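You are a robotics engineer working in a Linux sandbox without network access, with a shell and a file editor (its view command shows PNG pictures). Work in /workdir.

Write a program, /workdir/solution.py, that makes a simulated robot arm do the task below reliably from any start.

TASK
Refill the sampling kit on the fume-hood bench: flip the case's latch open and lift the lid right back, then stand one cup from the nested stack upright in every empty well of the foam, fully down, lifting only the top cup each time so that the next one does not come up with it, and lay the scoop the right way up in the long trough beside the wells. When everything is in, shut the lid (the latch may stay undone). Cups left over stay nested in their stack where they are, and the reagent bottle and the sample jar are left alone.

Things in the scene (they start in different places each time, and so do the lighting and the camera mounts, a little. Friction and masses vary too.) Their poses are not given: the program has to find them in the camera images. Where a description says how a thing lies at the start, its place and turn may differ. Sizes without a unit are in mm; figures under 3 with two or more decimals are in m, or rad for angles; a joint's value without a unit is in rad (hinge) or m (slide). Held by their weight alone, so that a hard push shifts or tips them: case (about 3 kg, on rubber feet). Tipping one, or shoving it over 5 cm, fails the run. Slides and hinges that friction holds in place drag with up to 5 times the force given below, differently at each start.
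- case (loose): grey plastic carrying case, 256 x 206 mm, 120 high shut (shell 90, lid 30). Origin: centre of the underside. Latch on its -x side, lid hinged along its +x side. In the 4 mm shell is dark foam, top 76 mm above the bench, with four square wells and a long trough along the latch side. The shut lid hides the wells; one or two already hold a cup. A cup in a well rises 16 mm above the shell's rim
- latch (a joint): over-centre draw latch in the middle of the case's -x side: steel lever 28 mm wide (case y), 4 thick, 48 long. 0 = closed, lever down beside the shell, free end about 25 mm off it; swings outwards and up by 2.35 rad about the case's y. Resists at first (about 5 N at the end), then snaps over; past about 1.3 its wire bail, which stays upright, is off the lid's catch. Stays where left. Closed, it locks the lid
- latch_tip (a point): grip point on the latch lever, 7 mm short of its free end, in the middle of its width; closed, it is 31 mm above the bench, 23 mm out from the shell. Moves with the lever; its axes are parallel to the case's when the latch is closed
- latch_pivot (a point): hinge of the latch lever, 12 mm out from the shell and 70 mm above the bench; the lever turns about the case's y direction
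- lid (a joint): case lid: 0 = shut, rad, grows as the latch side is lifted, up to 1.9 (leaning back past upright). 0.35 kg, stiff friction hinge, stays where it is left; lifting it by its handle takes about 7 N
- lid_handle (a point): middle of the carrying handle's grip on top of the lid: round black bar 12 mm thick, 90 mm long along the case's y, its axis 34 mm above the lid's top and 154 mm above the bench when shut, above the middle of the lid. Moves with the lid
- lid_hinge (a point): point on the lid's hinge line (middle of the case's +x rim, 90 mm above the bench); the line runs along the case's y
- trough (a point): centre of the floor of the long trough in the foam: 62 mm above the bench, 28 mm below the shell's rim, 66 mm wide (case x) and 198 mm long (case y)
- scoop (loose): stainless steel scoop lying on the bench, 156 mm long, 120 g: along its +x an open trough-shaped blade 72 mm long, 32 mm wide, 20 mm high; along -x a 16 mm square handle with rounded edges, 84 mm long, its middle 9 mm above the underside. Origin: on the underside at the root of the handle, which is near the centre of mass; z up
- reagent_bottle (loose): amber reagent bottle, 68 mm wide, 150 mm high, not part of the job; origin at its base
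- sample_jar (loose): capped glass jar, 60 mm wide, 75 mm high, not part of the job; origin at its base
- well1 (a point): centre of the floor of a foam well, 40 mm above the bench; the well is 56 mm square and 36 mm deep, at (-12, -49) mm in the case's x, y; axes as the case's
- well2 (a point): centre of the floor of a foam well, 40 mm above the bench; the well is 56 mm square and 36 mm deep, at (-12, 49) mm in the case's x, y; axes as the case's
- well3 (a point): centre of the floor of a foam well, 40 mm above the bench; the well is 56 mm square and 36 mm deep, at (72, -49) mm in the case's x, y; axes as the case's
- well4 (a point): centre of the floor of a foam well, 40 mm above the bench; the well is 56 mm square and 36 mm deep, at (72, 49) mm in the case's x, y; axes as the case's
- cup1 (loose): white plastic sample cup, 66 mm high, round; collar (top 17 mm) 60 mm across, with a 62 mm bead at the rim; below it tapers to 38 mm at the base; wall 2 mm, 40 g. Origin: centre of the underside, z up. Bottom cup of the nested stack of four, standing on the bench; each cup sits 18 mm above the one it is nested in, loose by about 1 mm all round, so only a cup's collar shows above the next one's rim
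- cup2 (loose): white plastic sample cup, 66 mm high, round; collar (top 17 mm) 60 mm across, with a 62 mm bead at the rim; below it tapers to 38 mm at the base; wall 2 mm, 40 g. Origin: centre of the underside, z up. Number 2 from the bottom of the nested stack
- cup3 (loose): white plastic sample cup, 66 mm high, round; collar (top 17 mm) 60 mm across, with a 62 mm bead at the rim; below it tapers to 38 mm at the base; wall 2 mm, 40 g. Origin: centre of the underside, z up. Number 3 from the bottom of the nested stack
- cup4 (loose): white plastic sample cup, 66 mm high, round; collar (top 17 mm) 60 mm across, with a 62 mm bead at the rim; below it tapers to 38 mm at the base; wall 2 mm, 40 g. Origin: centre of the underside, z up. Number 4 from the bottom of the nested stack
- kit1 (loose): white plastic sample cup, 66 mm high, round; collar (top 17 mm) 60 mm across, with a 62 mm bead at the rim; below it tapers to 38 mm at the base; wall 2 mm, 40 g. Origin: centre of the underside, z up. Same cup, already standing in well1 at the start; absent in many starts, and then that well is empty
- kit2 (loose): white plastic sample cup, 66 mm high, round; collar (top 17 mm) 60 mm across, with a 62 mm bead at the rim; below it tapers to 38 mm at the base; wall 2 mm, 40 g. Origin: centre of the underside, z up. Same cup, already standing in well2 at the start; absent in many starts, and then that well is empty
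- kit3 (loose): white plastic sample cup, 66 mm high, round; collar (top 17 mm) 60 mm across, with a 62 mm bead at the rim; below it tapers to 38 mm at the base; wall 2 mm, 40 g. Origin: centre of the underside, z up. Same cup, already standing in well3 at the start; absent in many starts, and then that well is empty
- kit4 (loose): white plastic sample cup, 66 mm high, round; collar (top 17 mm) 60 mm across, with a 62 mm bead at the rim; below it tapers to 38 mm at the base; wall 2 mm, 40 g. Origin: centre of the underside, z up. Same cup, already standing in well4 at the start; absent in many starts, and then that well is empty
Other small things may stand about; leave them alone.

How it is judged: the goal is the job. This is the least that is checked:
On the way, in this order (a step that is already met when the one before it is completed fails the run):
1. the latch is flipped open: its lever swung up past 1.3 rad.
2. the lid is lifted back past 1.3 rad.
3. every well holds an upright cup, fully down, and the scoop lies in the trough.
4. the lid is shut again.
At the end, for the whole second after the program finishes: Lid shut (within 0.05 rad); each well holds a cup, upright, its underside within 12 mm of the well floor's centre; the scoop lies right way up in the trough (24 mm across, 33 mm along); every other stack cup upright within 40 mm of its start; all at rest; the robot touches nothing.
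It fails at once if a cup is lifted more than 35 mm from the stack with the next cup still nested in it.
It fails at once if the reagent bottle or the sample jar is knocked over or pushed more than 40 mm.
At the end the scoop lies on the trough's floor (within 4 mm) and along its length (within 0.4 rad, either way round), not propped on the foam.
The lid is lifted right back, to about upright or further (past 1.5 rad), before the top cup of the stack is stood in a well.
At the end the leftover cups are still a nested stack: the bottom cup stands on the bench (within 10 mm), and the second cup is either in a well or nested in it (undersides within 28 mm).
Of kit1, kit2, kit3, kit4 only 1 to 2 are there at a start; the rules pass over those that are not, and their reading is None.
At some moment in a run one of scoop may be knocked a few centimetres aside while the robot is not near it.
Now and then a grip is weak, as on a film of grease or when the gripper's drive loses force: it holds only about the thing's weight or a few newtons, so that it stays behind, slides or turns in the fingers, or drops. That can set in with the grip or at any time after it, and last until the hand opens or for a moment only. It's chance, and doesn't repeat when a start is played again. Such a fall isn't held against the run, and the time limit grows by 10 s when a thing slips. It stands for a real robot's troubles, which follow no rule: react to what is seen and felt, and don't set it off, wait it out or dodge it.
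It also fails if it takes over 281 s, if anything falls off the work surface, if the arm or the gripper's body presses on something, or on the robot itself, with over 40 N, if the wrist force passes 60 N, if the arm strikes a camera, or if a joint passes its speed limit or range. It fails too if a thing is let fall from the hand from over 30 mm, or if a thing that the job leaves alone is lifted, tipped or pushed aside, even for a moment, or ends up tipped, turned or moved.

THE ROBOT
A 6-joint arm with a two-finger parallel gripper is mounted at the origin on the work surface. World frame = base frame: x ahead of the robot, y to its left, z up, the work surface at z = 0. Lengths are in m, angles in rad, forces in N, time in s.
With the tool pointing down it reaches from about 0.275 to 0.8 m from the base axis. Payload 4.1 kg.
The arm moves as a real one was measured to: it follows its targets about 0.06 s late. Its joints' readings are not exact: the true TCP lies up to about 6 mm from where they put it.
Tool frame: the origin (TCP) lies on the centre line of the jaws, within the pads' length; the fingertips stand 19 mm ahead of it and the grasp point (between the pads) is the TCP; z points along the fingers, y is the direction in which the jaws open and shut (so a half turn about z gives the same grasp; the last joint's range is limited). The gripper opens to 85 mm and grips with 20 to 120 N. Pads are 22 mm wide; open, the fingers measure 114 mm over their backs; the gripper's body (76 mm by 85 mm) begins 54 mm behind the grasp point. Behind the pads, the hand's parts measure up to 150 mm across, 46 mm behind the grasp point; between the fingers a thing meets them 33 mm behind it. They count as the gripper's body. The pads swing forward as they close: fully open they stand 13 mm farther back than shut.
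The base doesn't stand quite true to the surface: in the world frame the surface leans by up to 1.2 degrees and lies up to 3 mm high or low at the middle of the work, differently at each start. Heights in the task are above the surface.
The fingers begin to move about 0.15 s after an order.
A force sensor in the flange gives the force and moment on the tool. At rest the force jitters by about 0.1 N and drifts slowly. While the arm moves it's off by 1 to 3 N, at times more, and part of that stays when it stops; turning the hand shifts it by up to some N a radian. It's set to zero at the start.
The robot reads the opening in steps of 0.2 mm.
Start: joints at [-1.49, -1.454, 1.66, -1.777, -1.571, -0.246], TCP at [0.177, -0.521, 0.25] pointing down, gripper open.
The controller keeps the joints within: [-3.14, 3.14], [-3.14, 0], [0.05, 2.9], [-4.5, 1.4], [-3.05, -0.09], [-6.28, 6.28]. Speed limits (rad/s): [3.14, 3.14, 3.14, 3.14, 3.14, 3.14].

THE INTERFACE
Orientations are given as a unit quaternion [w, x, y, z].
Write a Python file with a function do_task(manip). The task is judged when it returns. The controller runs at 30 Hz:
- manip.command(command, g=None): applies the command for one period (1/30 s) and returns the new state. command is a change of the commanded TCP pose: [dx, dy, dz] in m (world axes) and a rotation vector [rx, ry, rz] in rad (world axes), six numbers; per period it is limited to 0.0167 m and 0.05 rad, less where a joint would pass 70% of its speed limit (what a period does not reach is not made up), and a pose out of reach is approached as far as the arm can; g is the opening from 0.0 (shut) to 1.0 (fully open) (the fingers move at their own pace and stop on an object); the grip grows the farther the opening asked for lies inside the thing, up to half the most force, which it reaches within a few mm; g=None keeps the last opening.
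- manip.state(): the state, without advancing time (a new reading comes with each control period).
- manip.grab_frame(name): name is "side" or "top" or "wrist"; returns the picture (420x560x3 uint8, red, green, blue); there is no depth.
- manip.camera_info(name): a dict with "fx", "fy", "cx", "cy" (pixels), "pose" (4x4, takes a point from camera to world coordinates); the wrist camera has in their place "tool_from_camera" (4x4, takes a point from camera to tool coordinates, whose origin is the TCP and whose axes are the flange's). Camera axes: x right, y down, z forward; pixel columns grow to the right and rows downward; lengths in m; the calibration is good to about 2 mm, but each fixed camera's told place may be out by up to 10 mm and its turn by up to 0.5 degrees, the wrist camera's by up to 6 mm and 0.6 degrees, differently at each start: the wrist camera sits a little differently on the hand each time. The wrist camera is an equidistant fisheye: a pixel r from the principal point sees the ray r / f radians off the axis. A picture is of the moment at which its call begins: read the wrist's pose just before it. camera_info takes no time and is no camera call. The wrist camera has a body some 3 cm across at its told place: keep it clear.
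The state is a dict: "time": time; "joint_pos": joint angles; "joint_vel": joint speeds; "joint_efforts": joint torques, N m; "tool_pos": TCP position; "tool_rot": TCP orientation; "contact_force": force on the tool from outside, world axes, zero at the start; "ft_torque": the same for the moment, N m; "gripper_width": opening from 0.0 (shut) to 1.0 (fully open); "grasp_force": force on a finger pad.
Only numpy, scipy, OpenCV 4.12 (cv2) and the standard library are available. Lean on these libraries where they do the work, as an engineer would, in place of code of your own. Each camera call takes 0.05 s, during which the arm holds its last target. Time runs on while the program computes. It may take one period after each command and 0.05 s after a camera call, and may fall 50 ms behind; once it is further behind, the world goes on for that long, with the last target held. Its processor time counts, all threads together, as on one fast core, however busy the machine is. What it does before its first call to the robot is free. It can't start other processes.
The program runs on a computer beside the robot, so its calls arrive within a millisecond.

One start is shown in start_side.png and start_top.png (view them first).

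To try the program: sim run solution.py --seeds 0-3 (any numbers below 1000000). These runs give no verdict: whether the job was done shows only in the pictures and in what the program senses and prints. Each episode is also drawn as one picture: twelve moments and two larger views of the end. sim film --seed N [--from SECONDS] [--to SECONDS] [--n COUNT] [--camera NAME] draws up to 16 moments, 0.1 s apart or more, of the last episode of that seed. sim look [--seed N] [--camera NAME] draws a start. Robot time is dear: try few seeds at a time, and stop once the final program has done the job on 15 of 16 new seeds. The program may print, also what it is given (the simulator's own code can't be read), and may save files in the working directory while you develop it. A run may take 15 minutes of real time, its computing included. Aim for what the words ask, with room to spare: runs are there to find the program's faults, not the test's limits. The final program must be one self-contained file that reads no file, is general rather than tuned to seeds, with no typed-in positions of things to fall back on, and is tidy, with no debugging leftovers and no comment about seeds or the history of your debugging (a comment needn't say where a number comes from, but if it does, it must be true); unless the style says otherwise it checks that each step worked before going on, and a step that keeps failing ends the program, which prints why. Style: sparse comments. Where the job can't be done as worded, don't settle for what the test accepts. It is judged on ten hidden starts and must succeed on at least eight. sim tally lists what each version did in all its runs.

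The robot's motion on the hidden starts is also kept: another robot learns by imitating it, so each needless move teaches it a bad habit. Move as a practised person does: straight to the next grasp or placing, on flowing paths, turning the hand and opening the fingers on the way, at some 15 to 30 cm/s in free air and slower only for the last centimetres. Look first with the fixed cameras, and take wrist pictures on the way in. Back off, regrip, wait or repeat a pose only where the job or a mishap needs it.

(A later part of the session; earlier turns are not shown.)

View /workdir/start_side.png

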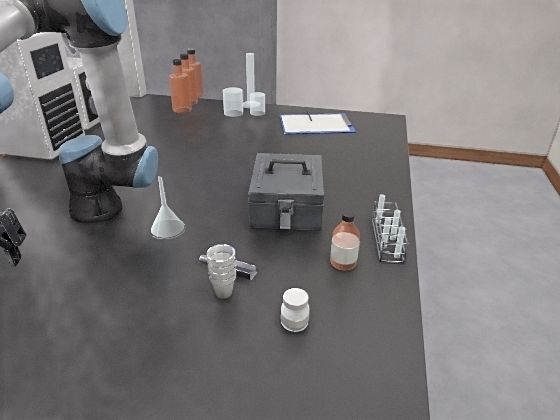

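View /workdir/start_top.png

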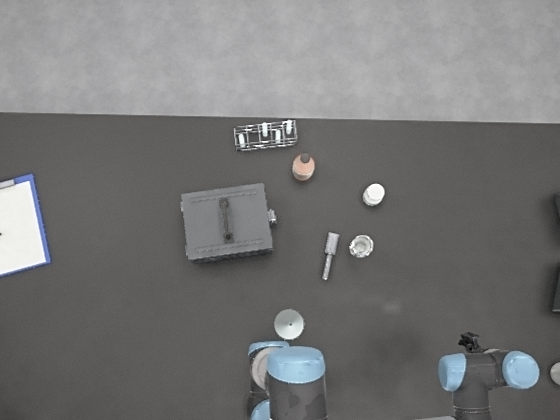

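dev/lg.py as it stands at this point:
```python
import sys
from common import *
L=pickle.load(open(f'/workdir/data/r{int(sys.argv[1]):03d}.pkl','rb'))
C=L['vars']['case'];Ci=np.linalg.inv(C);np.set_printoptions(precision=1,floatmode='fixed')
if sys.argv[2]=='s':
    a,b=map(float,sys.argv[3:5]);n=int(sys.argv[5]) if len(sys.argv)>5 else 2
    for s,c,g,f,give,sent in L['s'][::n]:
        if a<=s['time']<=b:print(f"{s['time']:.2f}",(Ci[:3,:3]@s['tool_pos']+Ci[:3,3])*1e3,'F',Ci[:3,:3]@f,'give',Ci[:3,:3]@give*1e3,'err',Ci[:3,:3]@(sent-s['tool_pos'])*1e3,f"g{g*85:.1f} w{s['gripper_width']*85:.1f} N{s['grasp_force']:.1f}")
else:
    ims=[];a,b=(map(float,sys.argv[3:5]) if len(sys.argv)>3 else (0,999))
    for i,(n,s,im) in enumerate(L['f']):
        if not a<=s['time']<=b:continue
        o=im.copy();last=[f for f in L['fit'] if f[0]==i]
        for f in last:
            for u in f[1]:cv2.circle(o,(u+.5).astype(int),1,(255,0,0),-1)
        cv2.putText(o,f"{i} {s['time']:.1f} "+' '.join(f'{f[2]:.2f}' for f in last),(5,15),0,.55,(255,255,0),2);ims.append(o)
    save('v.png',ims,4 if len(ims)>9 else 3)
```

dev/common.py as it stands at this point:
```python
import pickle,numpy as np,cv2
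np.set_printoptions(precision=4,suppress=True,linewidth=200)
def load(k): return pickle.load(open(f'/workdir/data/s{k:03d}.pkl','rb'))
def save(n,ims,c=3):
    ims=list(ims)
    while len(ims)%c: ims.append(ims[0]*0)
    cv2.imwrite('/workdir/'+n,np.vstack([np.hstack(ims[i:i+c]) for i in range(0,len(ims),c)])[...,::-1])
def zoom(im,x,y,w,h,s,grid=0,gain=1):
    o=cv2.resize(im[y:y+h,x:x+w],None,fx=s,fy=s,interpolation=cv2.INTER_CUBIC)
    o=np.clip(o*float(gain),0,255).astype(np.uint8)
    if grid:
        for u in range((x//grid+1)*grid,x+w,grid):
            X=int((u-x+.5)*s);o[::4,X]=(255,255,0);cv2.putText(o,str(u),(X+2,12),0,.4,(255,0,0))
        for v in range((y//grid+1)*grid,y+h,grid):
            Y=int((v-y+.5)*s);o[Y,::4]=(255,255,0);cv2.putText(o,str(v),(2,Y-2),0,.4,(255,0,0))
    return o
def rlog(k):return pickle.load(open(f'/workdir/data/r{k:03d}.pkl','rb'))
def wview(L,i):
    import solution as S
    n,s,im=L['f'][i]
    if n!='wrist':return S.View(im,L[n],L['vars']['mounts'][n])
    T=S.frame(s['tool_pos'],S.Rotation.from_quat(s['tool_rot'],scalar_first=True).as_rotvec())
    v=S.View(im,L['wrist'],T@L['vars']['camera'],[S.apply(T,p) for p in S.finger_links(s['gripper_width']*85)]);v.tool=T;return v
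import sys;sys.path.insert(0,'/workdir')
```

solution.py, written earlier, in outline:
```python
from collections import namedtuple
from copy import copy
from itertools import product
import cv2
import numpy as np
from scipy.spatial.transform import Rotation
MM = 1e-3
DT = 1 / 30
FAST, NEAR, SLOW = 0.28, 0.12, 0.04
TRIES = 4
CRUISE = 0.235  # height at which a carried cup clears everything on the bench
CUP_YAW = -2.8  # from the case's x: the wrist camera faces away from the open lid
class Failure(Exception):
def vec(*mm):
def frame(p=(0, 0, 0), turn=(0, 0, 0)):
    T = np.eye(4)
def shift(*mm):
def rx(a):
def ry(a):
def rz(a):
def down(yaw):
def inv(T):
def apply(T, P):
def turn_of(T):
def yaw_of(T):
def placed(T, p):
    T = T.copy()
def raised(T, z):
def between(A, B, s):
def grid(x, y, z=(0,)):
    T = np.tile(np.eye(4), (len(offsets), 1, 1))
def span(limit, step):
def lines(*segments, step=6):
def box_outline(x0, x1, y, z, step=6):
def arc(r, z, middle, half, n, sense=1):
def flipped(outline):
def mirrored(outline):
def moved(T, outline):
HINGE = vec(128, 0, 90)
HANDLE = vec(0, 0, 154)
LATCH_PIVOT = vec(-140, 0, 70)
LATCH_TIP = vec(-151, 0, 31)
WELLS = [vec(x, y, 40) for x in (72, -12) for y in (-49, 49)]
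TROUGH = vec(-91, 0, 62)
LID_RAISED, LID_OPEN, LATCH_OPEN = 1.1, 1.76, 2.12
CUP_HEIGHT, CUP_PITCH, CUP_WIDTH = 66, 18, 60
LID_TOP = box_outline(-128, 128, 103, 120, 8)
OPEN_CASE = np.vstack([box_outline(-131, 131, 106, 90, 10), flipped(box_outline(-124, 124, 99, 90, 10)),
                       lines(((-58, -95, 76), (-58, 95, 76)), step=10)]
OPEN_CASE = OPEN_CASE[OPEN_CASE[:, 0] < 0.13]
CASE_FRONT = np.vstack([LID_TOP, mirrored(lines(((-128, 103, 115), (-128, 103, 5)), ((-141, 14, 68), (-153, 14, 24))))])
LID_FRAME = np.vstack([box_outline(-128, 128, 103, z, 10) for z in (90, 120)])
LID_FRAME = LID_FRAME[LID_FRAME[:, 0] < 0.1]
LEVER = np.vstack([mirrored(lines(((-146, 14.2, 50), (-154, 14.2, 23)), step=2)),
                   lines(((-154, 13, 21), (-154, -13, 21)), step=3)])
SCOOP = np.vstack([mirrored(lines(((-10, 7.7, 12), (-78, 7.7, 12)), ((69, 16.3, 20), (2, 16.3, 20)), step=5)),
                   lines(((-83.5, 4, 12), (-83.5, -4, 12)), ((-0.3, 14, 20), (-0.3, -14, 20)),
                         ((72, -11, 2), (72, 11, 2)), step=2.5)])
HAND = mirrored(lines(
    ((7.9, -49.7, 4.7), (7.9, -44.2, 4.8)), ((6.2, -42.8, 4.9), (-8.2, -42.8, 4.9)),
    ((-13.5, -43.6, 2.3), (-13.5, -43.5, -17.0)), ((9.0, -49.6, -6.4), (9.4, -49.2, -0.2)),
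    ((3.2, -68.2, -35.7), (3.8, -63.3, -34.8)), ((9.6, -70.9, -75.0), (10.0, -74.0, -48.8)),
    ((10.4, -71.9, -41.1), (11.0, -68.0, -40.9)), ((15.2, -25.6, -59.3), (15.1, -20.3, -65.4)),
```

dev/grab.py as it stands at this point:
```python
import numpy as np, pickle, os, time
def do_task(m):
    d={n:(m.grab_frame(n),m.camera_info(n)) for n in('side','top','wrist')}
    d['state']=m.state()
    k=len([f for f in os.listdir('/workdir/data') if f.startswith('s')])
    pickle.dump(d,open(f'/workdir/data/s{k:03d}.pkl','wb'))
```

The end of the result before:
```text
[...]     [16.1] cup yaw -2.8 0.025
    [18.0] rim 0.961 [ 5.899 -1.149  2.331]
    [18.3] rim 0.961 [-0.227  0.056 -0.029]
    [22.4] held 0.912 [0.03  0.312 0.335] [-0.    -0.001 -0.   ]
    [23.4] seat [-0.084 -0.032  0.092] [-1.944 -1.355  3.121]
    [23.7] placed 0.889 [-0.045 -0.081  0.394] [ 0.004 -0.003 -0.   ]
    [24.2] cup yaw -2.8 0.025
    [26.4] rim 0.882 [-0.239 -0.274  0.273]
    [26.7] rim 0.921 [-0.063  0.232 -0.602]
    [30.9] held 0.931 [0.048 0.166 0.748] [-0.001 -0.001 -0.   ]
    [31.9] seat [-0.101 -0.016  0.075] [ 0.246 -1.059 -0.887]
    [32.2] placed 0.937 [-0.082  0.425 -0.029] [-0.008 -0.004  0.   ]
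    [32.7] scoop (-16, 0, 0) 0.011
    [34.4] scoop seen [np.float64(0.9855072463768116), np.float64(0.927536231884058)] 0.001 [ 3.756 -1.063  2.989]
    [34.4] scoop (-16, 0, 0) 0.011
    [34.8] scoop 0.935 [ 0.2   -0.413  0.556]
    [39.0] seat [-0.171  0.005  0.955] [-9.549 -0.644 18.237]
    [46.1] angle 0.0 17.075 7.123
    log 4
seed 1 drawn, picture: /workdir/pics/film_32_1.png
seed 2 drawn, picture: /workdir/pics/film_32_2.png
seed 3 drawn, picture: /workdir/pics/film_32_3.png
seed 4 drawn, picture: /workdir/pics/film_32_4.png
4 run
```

```bash
cd /workdir/dev; python3 lg.py 5 s 38.3 40 2;python3 lg.py 5 s 14.5 15.6 3; cat > pk.py <<'E'
from common import *
for k in sys.argv[1:]:
    L=rlog(int(k));F=np.array([np.linalg.norm(s[3]) for s in L['s']]);t=np.array([s[0]['time'] for s in L['s']])
    print(k,[(round(float(t[i]),1),int(F[i])) for i in range(len(F)) if F[i]>12 and F[i]==F[max(0,i-20):i+20].max()])
E
python3 pk.py 3 4 5 6; python3 -c "
from common import *
from solution import *
ims=[]
for k in (5,6,3):
  L=rlog(k);C=L['vars']['case']
  for i in [i for i,f in enumerate(L['f']) if f[0]=='side'][1:3]:
    v=wview(L,i);A=np.arange(0,1.91,.01);sc=v.scores(LID_FRAME,np.array([C@hinged(HINGE,a) for a in A]),1);a=A[sc.argmax()];print(k,a,sc[150::3].round(0))
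    o=zoom(v.rgb,200,20,200,250,3,0,1.3)
    for u in v.edges(LID_FRAME,C@hinged(HINGE,a))[0]:cv2.circle(o,((u-(200,20)+.5)*3).astype(int),1,(255,0,0),-1)
    ims.append(o)
save('v.png',ims[::2]+ims[1::2],3)"
```

View /workdir/v.png

View /workdir/pics/film_32_2.png

```text
38.36 [ 74.5  32.1 346.1] F [-0.6  0.0 -0.4] give [0.0 0.0 0.0] err [2.8 0.8 2.4] g4.0 w4.1 N0.0
38.42 [ 87.9  35.6 357.8] F [-0.9 -1.4 -0.6] give [0.0 0.0 0.0] err [2.8 0.8 2.5] g4.0 w4.1 N0.0
38.49 [101.3  38.9 369.4] F [-1.4 -1.5 -1.7] give [0.0 0.0 0.0] err [2.9 0.8 2.4] g4.0 w4.1 N0.0
38.56 [115.4  41.8 379.6] F [-0.7 -0.6 -0.5] give [0.0 0.0 0.0] err [3.0 0.7 1.8] g4.0 w4.1 N0.0
38.62 [130.6  43.7 386.9] F [-0.5 -1.0  0.8] give [0.0 0.0 0.0] err [3.4 0.4 0.9] g4.0 w4.1 N0.0
38.69 [147.1  44.6 390.9] F [-1.0 -0.3 -0.6] give [0.0 0.0 0.0] err [3.7 0.2 0.1] g4.0 w4.1 N0.0
38.76 [164.6  44.9 392.5] F [-1.5  0.4 -0.6] give [0.0 0.0 0.0] err [ 3.8  0.1 -0.1] g4.0 w4.1 N0.0
38.83 [182.2  44.9 393.4] F [-0.2 -0.6 -1.3] give [0.0 0.0 0.0] err [3.8 0.0 0.0] g4.0 w4.1 N0.0
38.89 [198.7  44.9 393.1] F [-0.3 -0.6 -0.8] give [0.0 0.0 0.0] err [ 3.4  0.1 -0.3] g4.0 w4.1 N0.0
38.96 [211.5  44.8 389.2] F [-0.8 -1.0  0.4] give [0.0 0.0 0.0] err [ 2.2  0.1 -1.4] g4.0 w4.1 N0.0
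39.02 [218.8  44.9 379.7] F [ 0.6 -0.6  0.5] give [0.0 0.0 0.0] err [ 0.8  0.1 -2.9] g4.0 w4.1 N0.0
39.09 [221.0  44.9 365.5] F [-0.9 -0.1  0.9] give [0.0 0.0 0.0] err [-0.2  0.0 -3.5] g4.0 w4.1 N0.0
39.16 [219.7  45.1 351.1] F [ 0.6 -1.6 -1.8] give [0.0 0.0 0.0] err [-0.5 -0.1 -2.7] g4.0 w4.1 N0.0
39.23 [217.9  44.8 343.7] F [14.4  0.3 33.9] give [0.0 0.0 0.0] err [-2.5  0.2 -3.7] g4.0 w3.9 N23.7
14.51 [ 90.8  30.4 342.1] F [-4.7 -1.5  2.7] give [ 0.0 -0.0  0.0] err [ 2.2  0.3 -0.1] g32.0 w32.0 N1.7
14.61 [103.6  30.3 343.1] F [-3.7 -1.5  2.4] give [ 0.0 -0.0  0.0] err [ 2.2  0.3 -0.2] g32.0 w32.0 N1.6
14.71 [116.4  30.2 343.4] F [-3.5 -2.5  1.9] give [ 0.0 -0.0  0.0] err [ 2.2  0.3 -0.2] g32.0 w32.0 N1.6
14.81 [129.1  30.1 343.1] F [-3.3 -2.1  2.1] give [ 0.0 -0.0  0.0] err [ 2.2  0.3 -0.3] g32.0 w32.0 N1.6
14.91 [141.9  30.0 342.1] F [-3.6 -2.8  1.0] give [ 0.0 -0.0  0.0] err [ 2.2  0.3 -0.3] g32.0 w32.0 N1.5
15.01 [153.9  30.0 340.6] F [-3.7 -2.1  1.1] give [ 0.0 -0.0  0.0] err [ 2.0  0.3 -0.4] g32.0 w32.0 N1.5
15.16 [163.1  30.0 339.1] F [-2.6 -3.0  0.5] give [ 0.0 -0.0  0.0] err [0.2 0.2 0.0] g78.0 w32.0 N1.5
15.26 [163.4  29.9 338.4] F [-2.2 -1.6  1.7] give [ 0.0 -0.0  0.0] err [ 0.1  0.1 -0.3] g78.0 w32.0 N0.0
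15.36 [155.0  29.2 334.3] F [2.2 0.7 1.6] give [ 0.0 -0.0  0.0] err [-2.0 -0.3 -1.0] g78.0 w42.7 N0.0
15.46 [135.1  27.0 325.4] F [ 1.4 -0.1  0.8] give [ 0.0 -0.0  0.0] err [-3.4 -0.4 -1.6] g78.0 w57.4 N0.0
15.56 [110.3  24.2 314.2] F [-1.2  0.3 -0.5] give [ 0.0 -0.0  0.0] err [-3.6 -0.4 -1.7] g78.0 w71.7 N0.0
3 [(5.0, 12), (6.4, 12), (9.6, 17), (11.0, 16), (36.9, 16)]
4 [(5.1, 12), (6.5, 12), (9.7, 19), (10.8, 16), (39.1, 26), (45.4, 12)]
5 [(4.8, 12), (6.1, 13), (9.5, 14), (10.9, 17), (18.7, 13), (22.5, 15), (30.0, 16), (39.2, 36)]
6 [(5.1, 12), (6.3, 12), (11.1, 17), (37.5, 19), (41.7, 40), (54.9, 16)]
5 1.09 [8. 8. 7. 8. 7. 7. 7. 7. 7. 7. 6. 7. 7. 6.]
5 1.67 [12. 14. 16. 18. 19. 19. 20. 19. 19. 18. 17. 17. 17. 16.]
6 1.09 [13. 13. 13. 13. 13. 13. 12. 12. 12. 12. 12. 11. 11. 11.]
6 1.9000000000000001 [18. 18. 20. 20. 21. 22. 23. 23. 24. 24. 24. 24. 24. 24.]
3 1.05 [11. 11. 11. 11. 11. 11. 11. 11. 11. 11. 11. 12. 12. 12.]
3 1.9000000000000001 [15. 15. 17. 18. 19. 19. 20. 20. 20. 20. 20. 21. 21. 21.]
```

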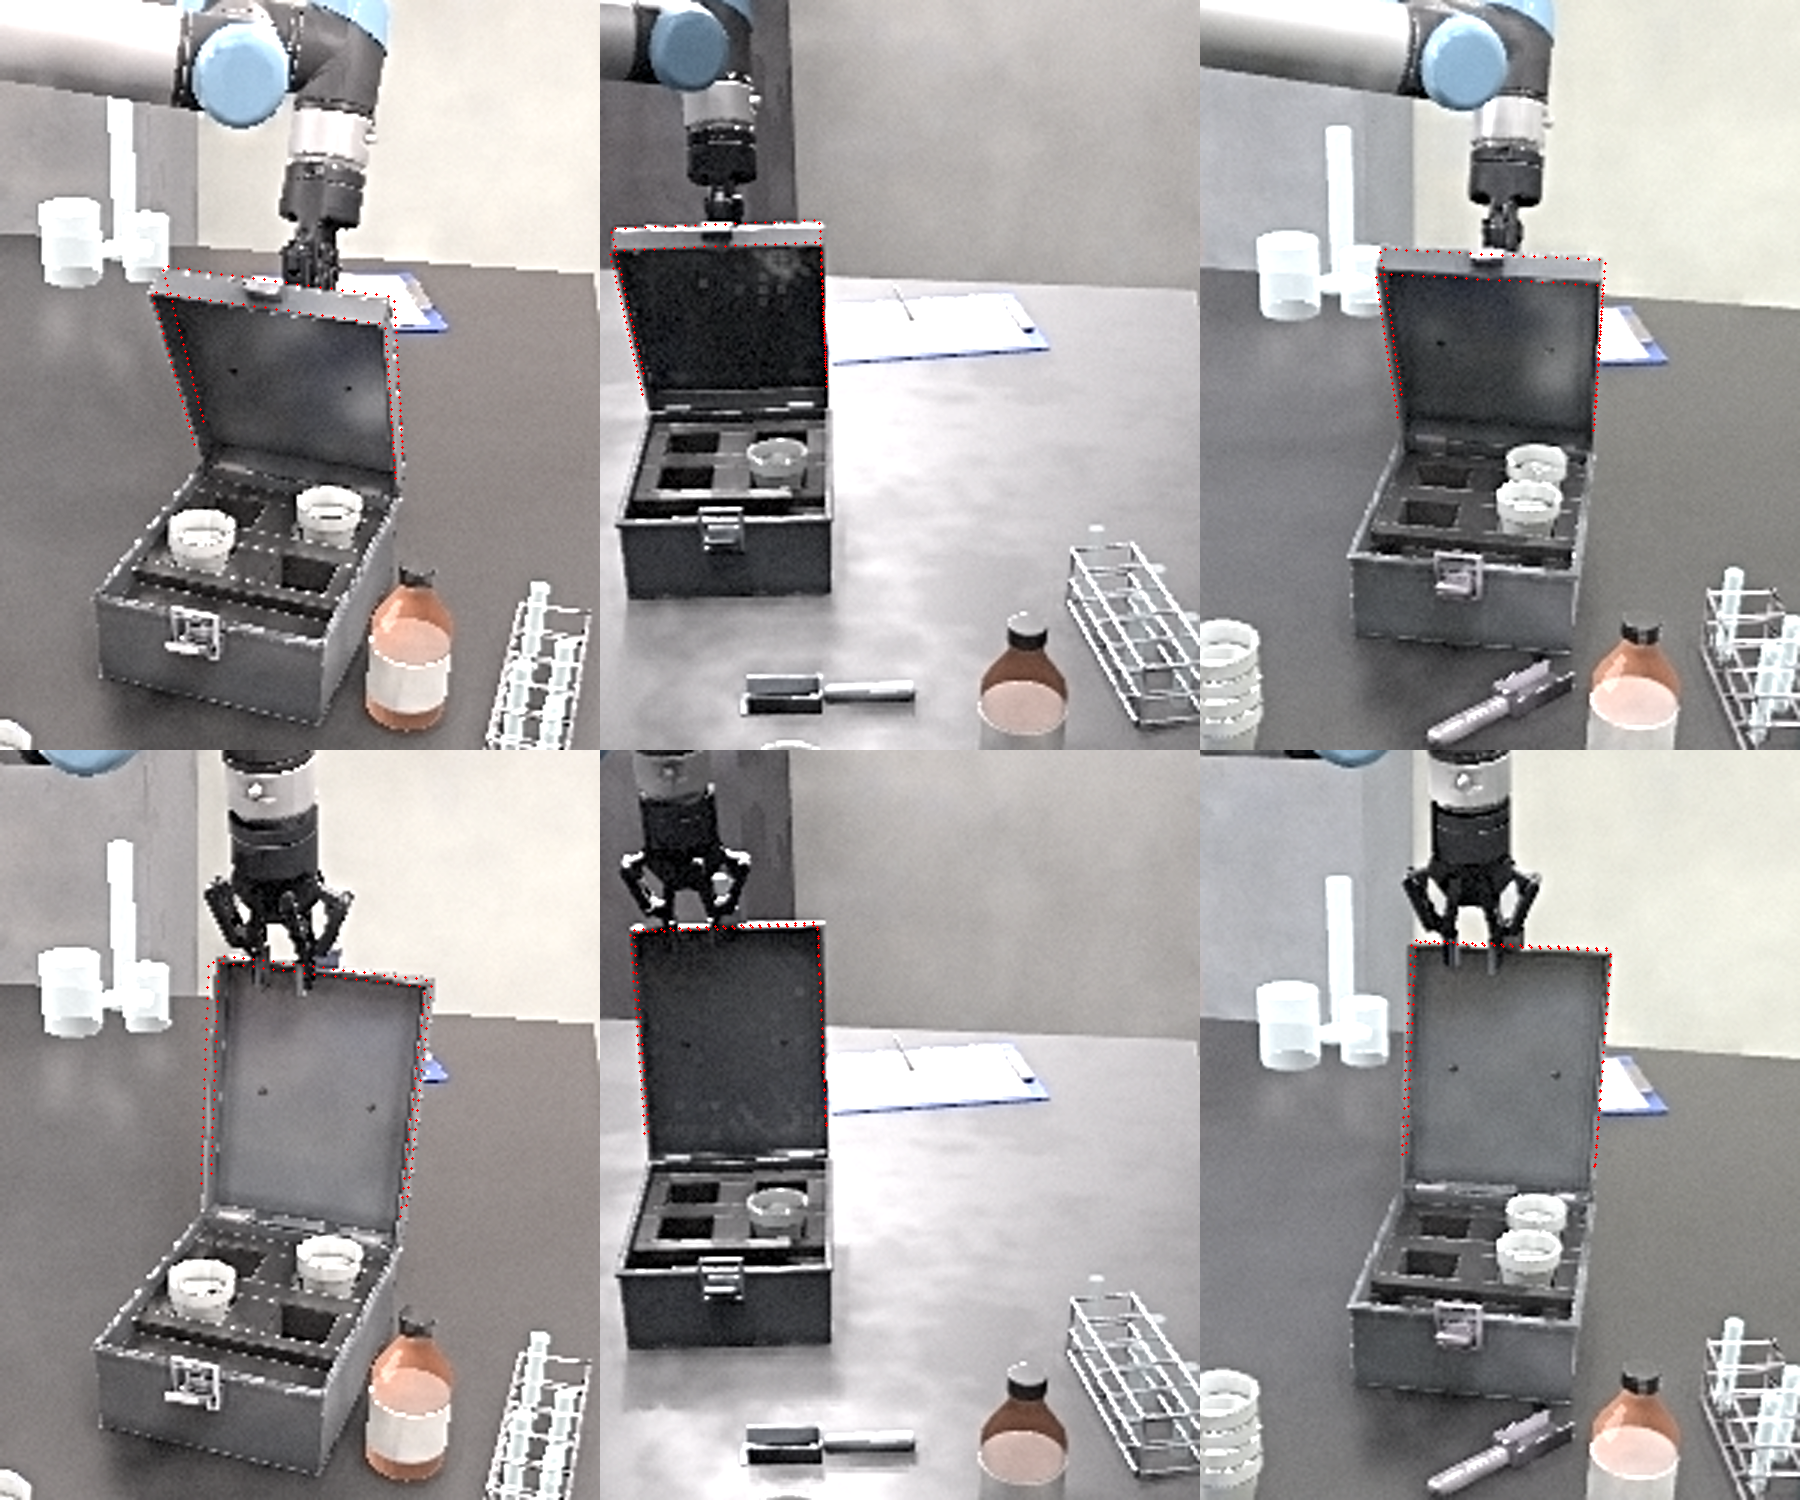

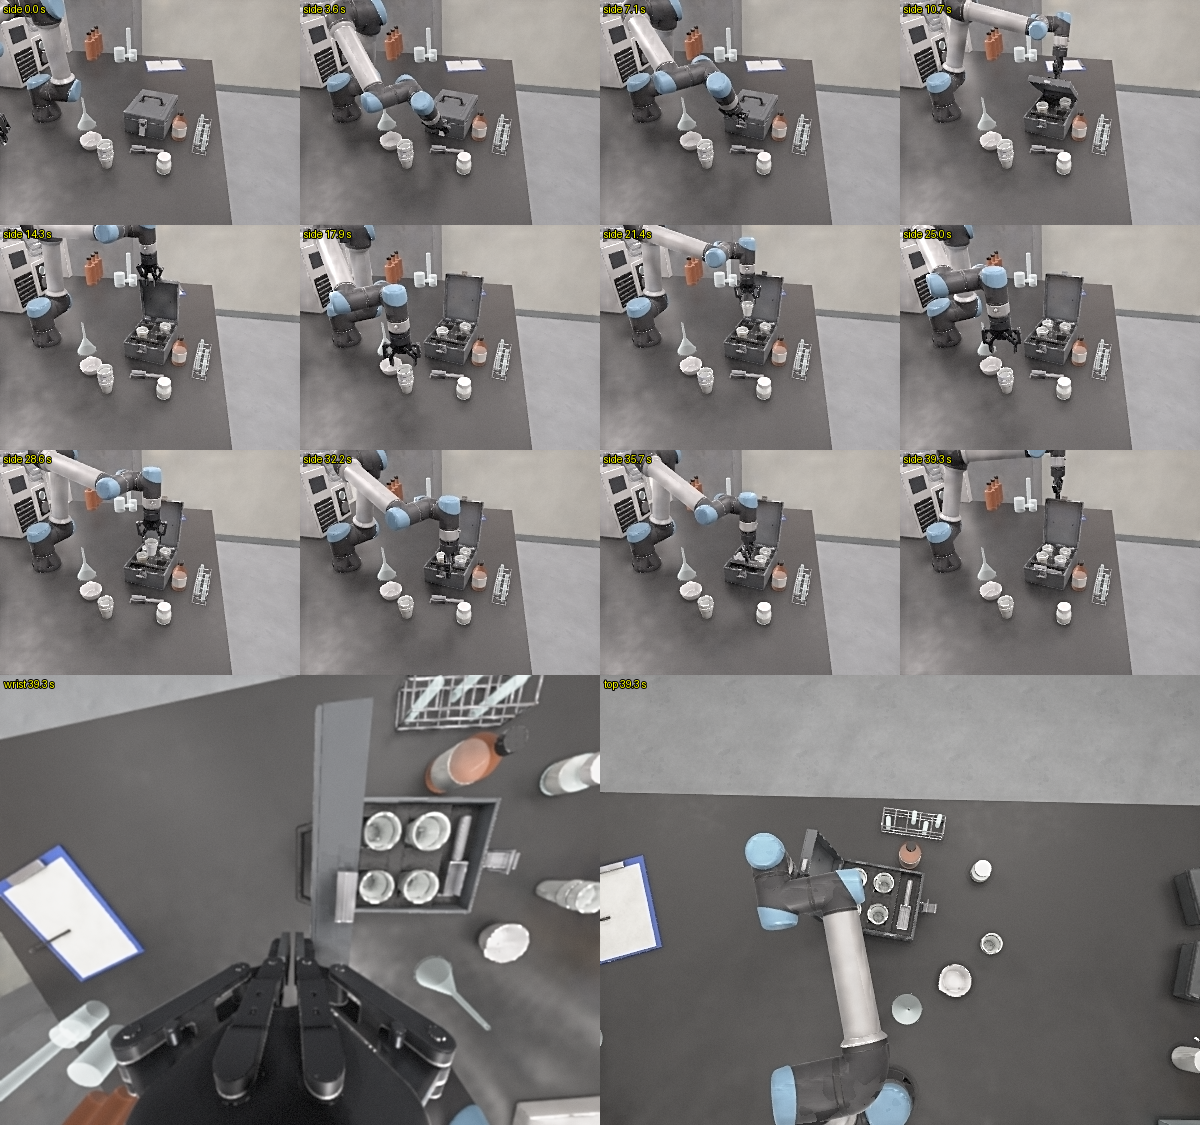

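```bash
cd /workdir; sed -i "s/k=len.*/import uuid;k=uuid.uuid4().hex[:6]/; s#data/s{k:03d}.pkl#data/g{k}.pkl#" dev/grab.py; cat >> dev/grab.py <<'E'
    print('file',k)
E
sim run dev/grab.py --seeds 100-159 > dev/grab.out; python3 - <<'E'
import re,os
for s,k in re.findall(r'seed (\d+): ran.*?file (\w+)',open('dev/grab.out').read(),re.S):os.rename(f'data/g{k}.pkl',f'data/s{int(s):03d}.pkl')
E
cat > dev/t7.py <<'E'
from common import *
import solution as S
from solution import *
S.print=lambda *a:out.append(a)
class M:
    def __init__(s,d):s.d=d
    def state(s):return s.d['state']
    def camera_info(s,n):return s.d[n][1]
    def grab_frame(s,n):return s.d[n][0]
ims=[]
for k in list(range(24))+list(range(100,160)):
    out=[]
    j=Job(M(load(k)))
    try:j.calibrate_wrist();j.survey()
    except Failure as e:print(k,e);continue
    j.latch_attitude();j.cups=2;j.scoop_grip(j.scoop)
    b=apply(inv(j.case),j.things[0].base)
    cl=max(clearance([j.cup_grasp(j.stack+vec(0,0,84),y)],78,j.things) for y in CUP_YAW+span(1.5,.15))
    print(k,j.case[:2,3].round(2),round(yaw_of(j.case),2),'bottle',(b[:2]*1e3).round(),'stack',(apply(inv(j.case),j.stack)[:2]*1e3).round(),'cup',round(cl*1e3),out[0][1:3],round(out[0][3]*1e3),out[1][1],round(out[1][2]*1e3)) if min(out[0][3],out[1][2]+.005,cl)<.013 or not 1.3<yaw_of(j.case)<1.8 else 0
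    v=j.first[0];o=v.rgb.copy()
    def dr(sh,T,c):
        for u in v.edges(v.outline(sh,T),T)[0]:cv2.circle(o,(u+.5).astype(int),0,c)
    dr(CASE_FRONT,j.case,(255,0,0));dr(stack_outline,frame(j.stack),(0,200,0));dr(SCOOP,j.scoop,(255,0,255))
    for c in j.things:dr(arc(c.radius*1e3,c.height*1e3,0,3,20),frame(c.base),(0,0,255))
    o=o[120:320,140:430].copy();cv2.putText(o,str(k),(3,14),0,.5,(255,255,0));ims.append(o)
save('v.png',ims[24:],7)
E
cd dev; python3 t7.py
```

View /workdir/v.png

```text
14 [0.65 0.11] 1.72 bottle [-204.  -56.] stack [-425.  177.] cup 122 (0.45, -0.3) -24 (-35, -0.5, 3.141592653589793) 5
103 [0.62 0.08] 1.72 bottle [-172. -149.] stack [-434.  188.] cup 154 (0.6, 0) 15 (-55, 0, 0) 7
111 [0.47 0.03] 1.63 bottle [-130. -252.] stack [-328. -114.] cup 78 (0.6, 0) 15 (-55, -0.3, 3.141592653589793) 5
129 [0.63 0.11] 1.73 bottle [-213.  -80.] stack [-411.   55.] cup 58 (0.6, -0.3) -2 (-16, 0, 3.141592653589793) 12
141 [0.56 0.28] 1.44 bottle [-374. -252.] stack [-614.    1.] cup 121 (0.6, 0) 15 (-55, -0.3, 3.141592653589793) -4
143 [0.42 0.29] 1.63 bottle [-396. -278.] stack [-725.   -4.] cup 176 (0.6, 0) 15 (-16, 0.5, 3.141592653589793) 7
155 [0.6  0.16] 1.66 bottle [-250. -149.] stack [-333.   49.] cup 69 (0.6, 0) -25 (-35, 0, 3.141592653589793) -6
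156 [0.47 0.1 ] 1.4 bottle [-129. -288.] stack [-232. -144.] cup 96 (0.6, 0) 15 (-55, 0, 3.141592653589793) 6
158 [0.53 0.07] 1.61 bottle [-108. -184.] stack [-275.   38.] cup 102 (0.45, 0.3) 8 (-16, 0, 0) 12
```

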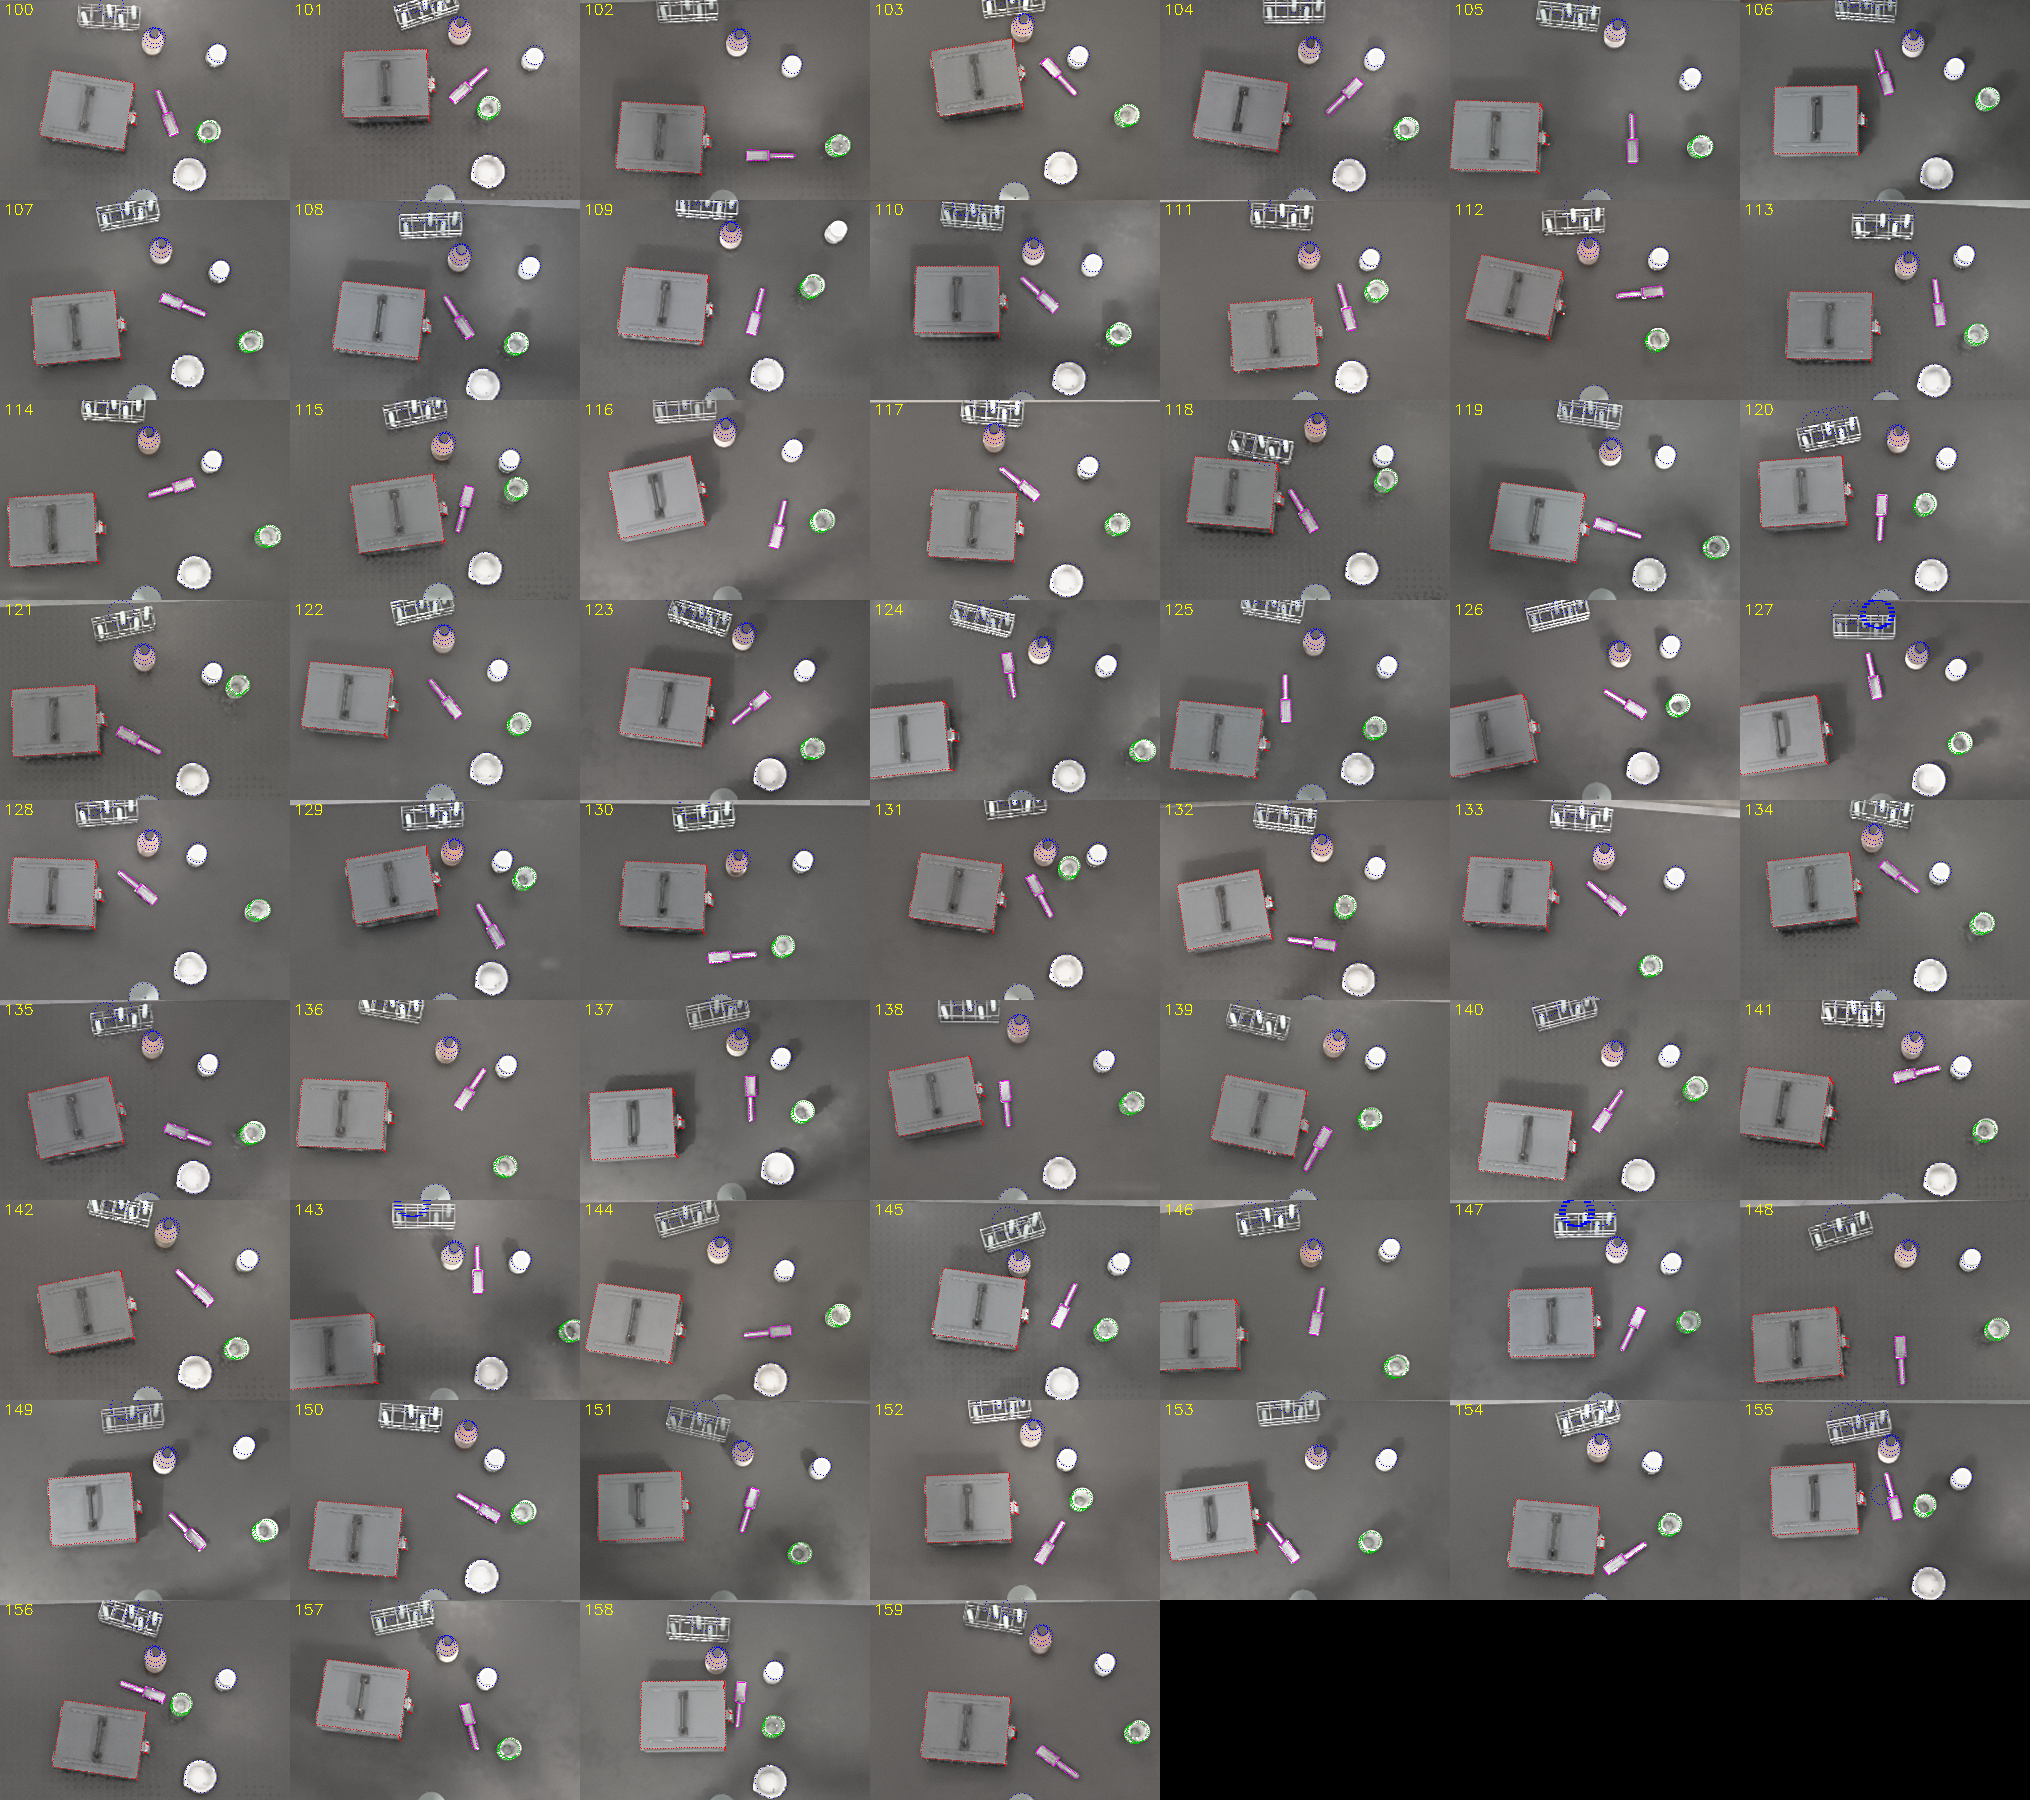

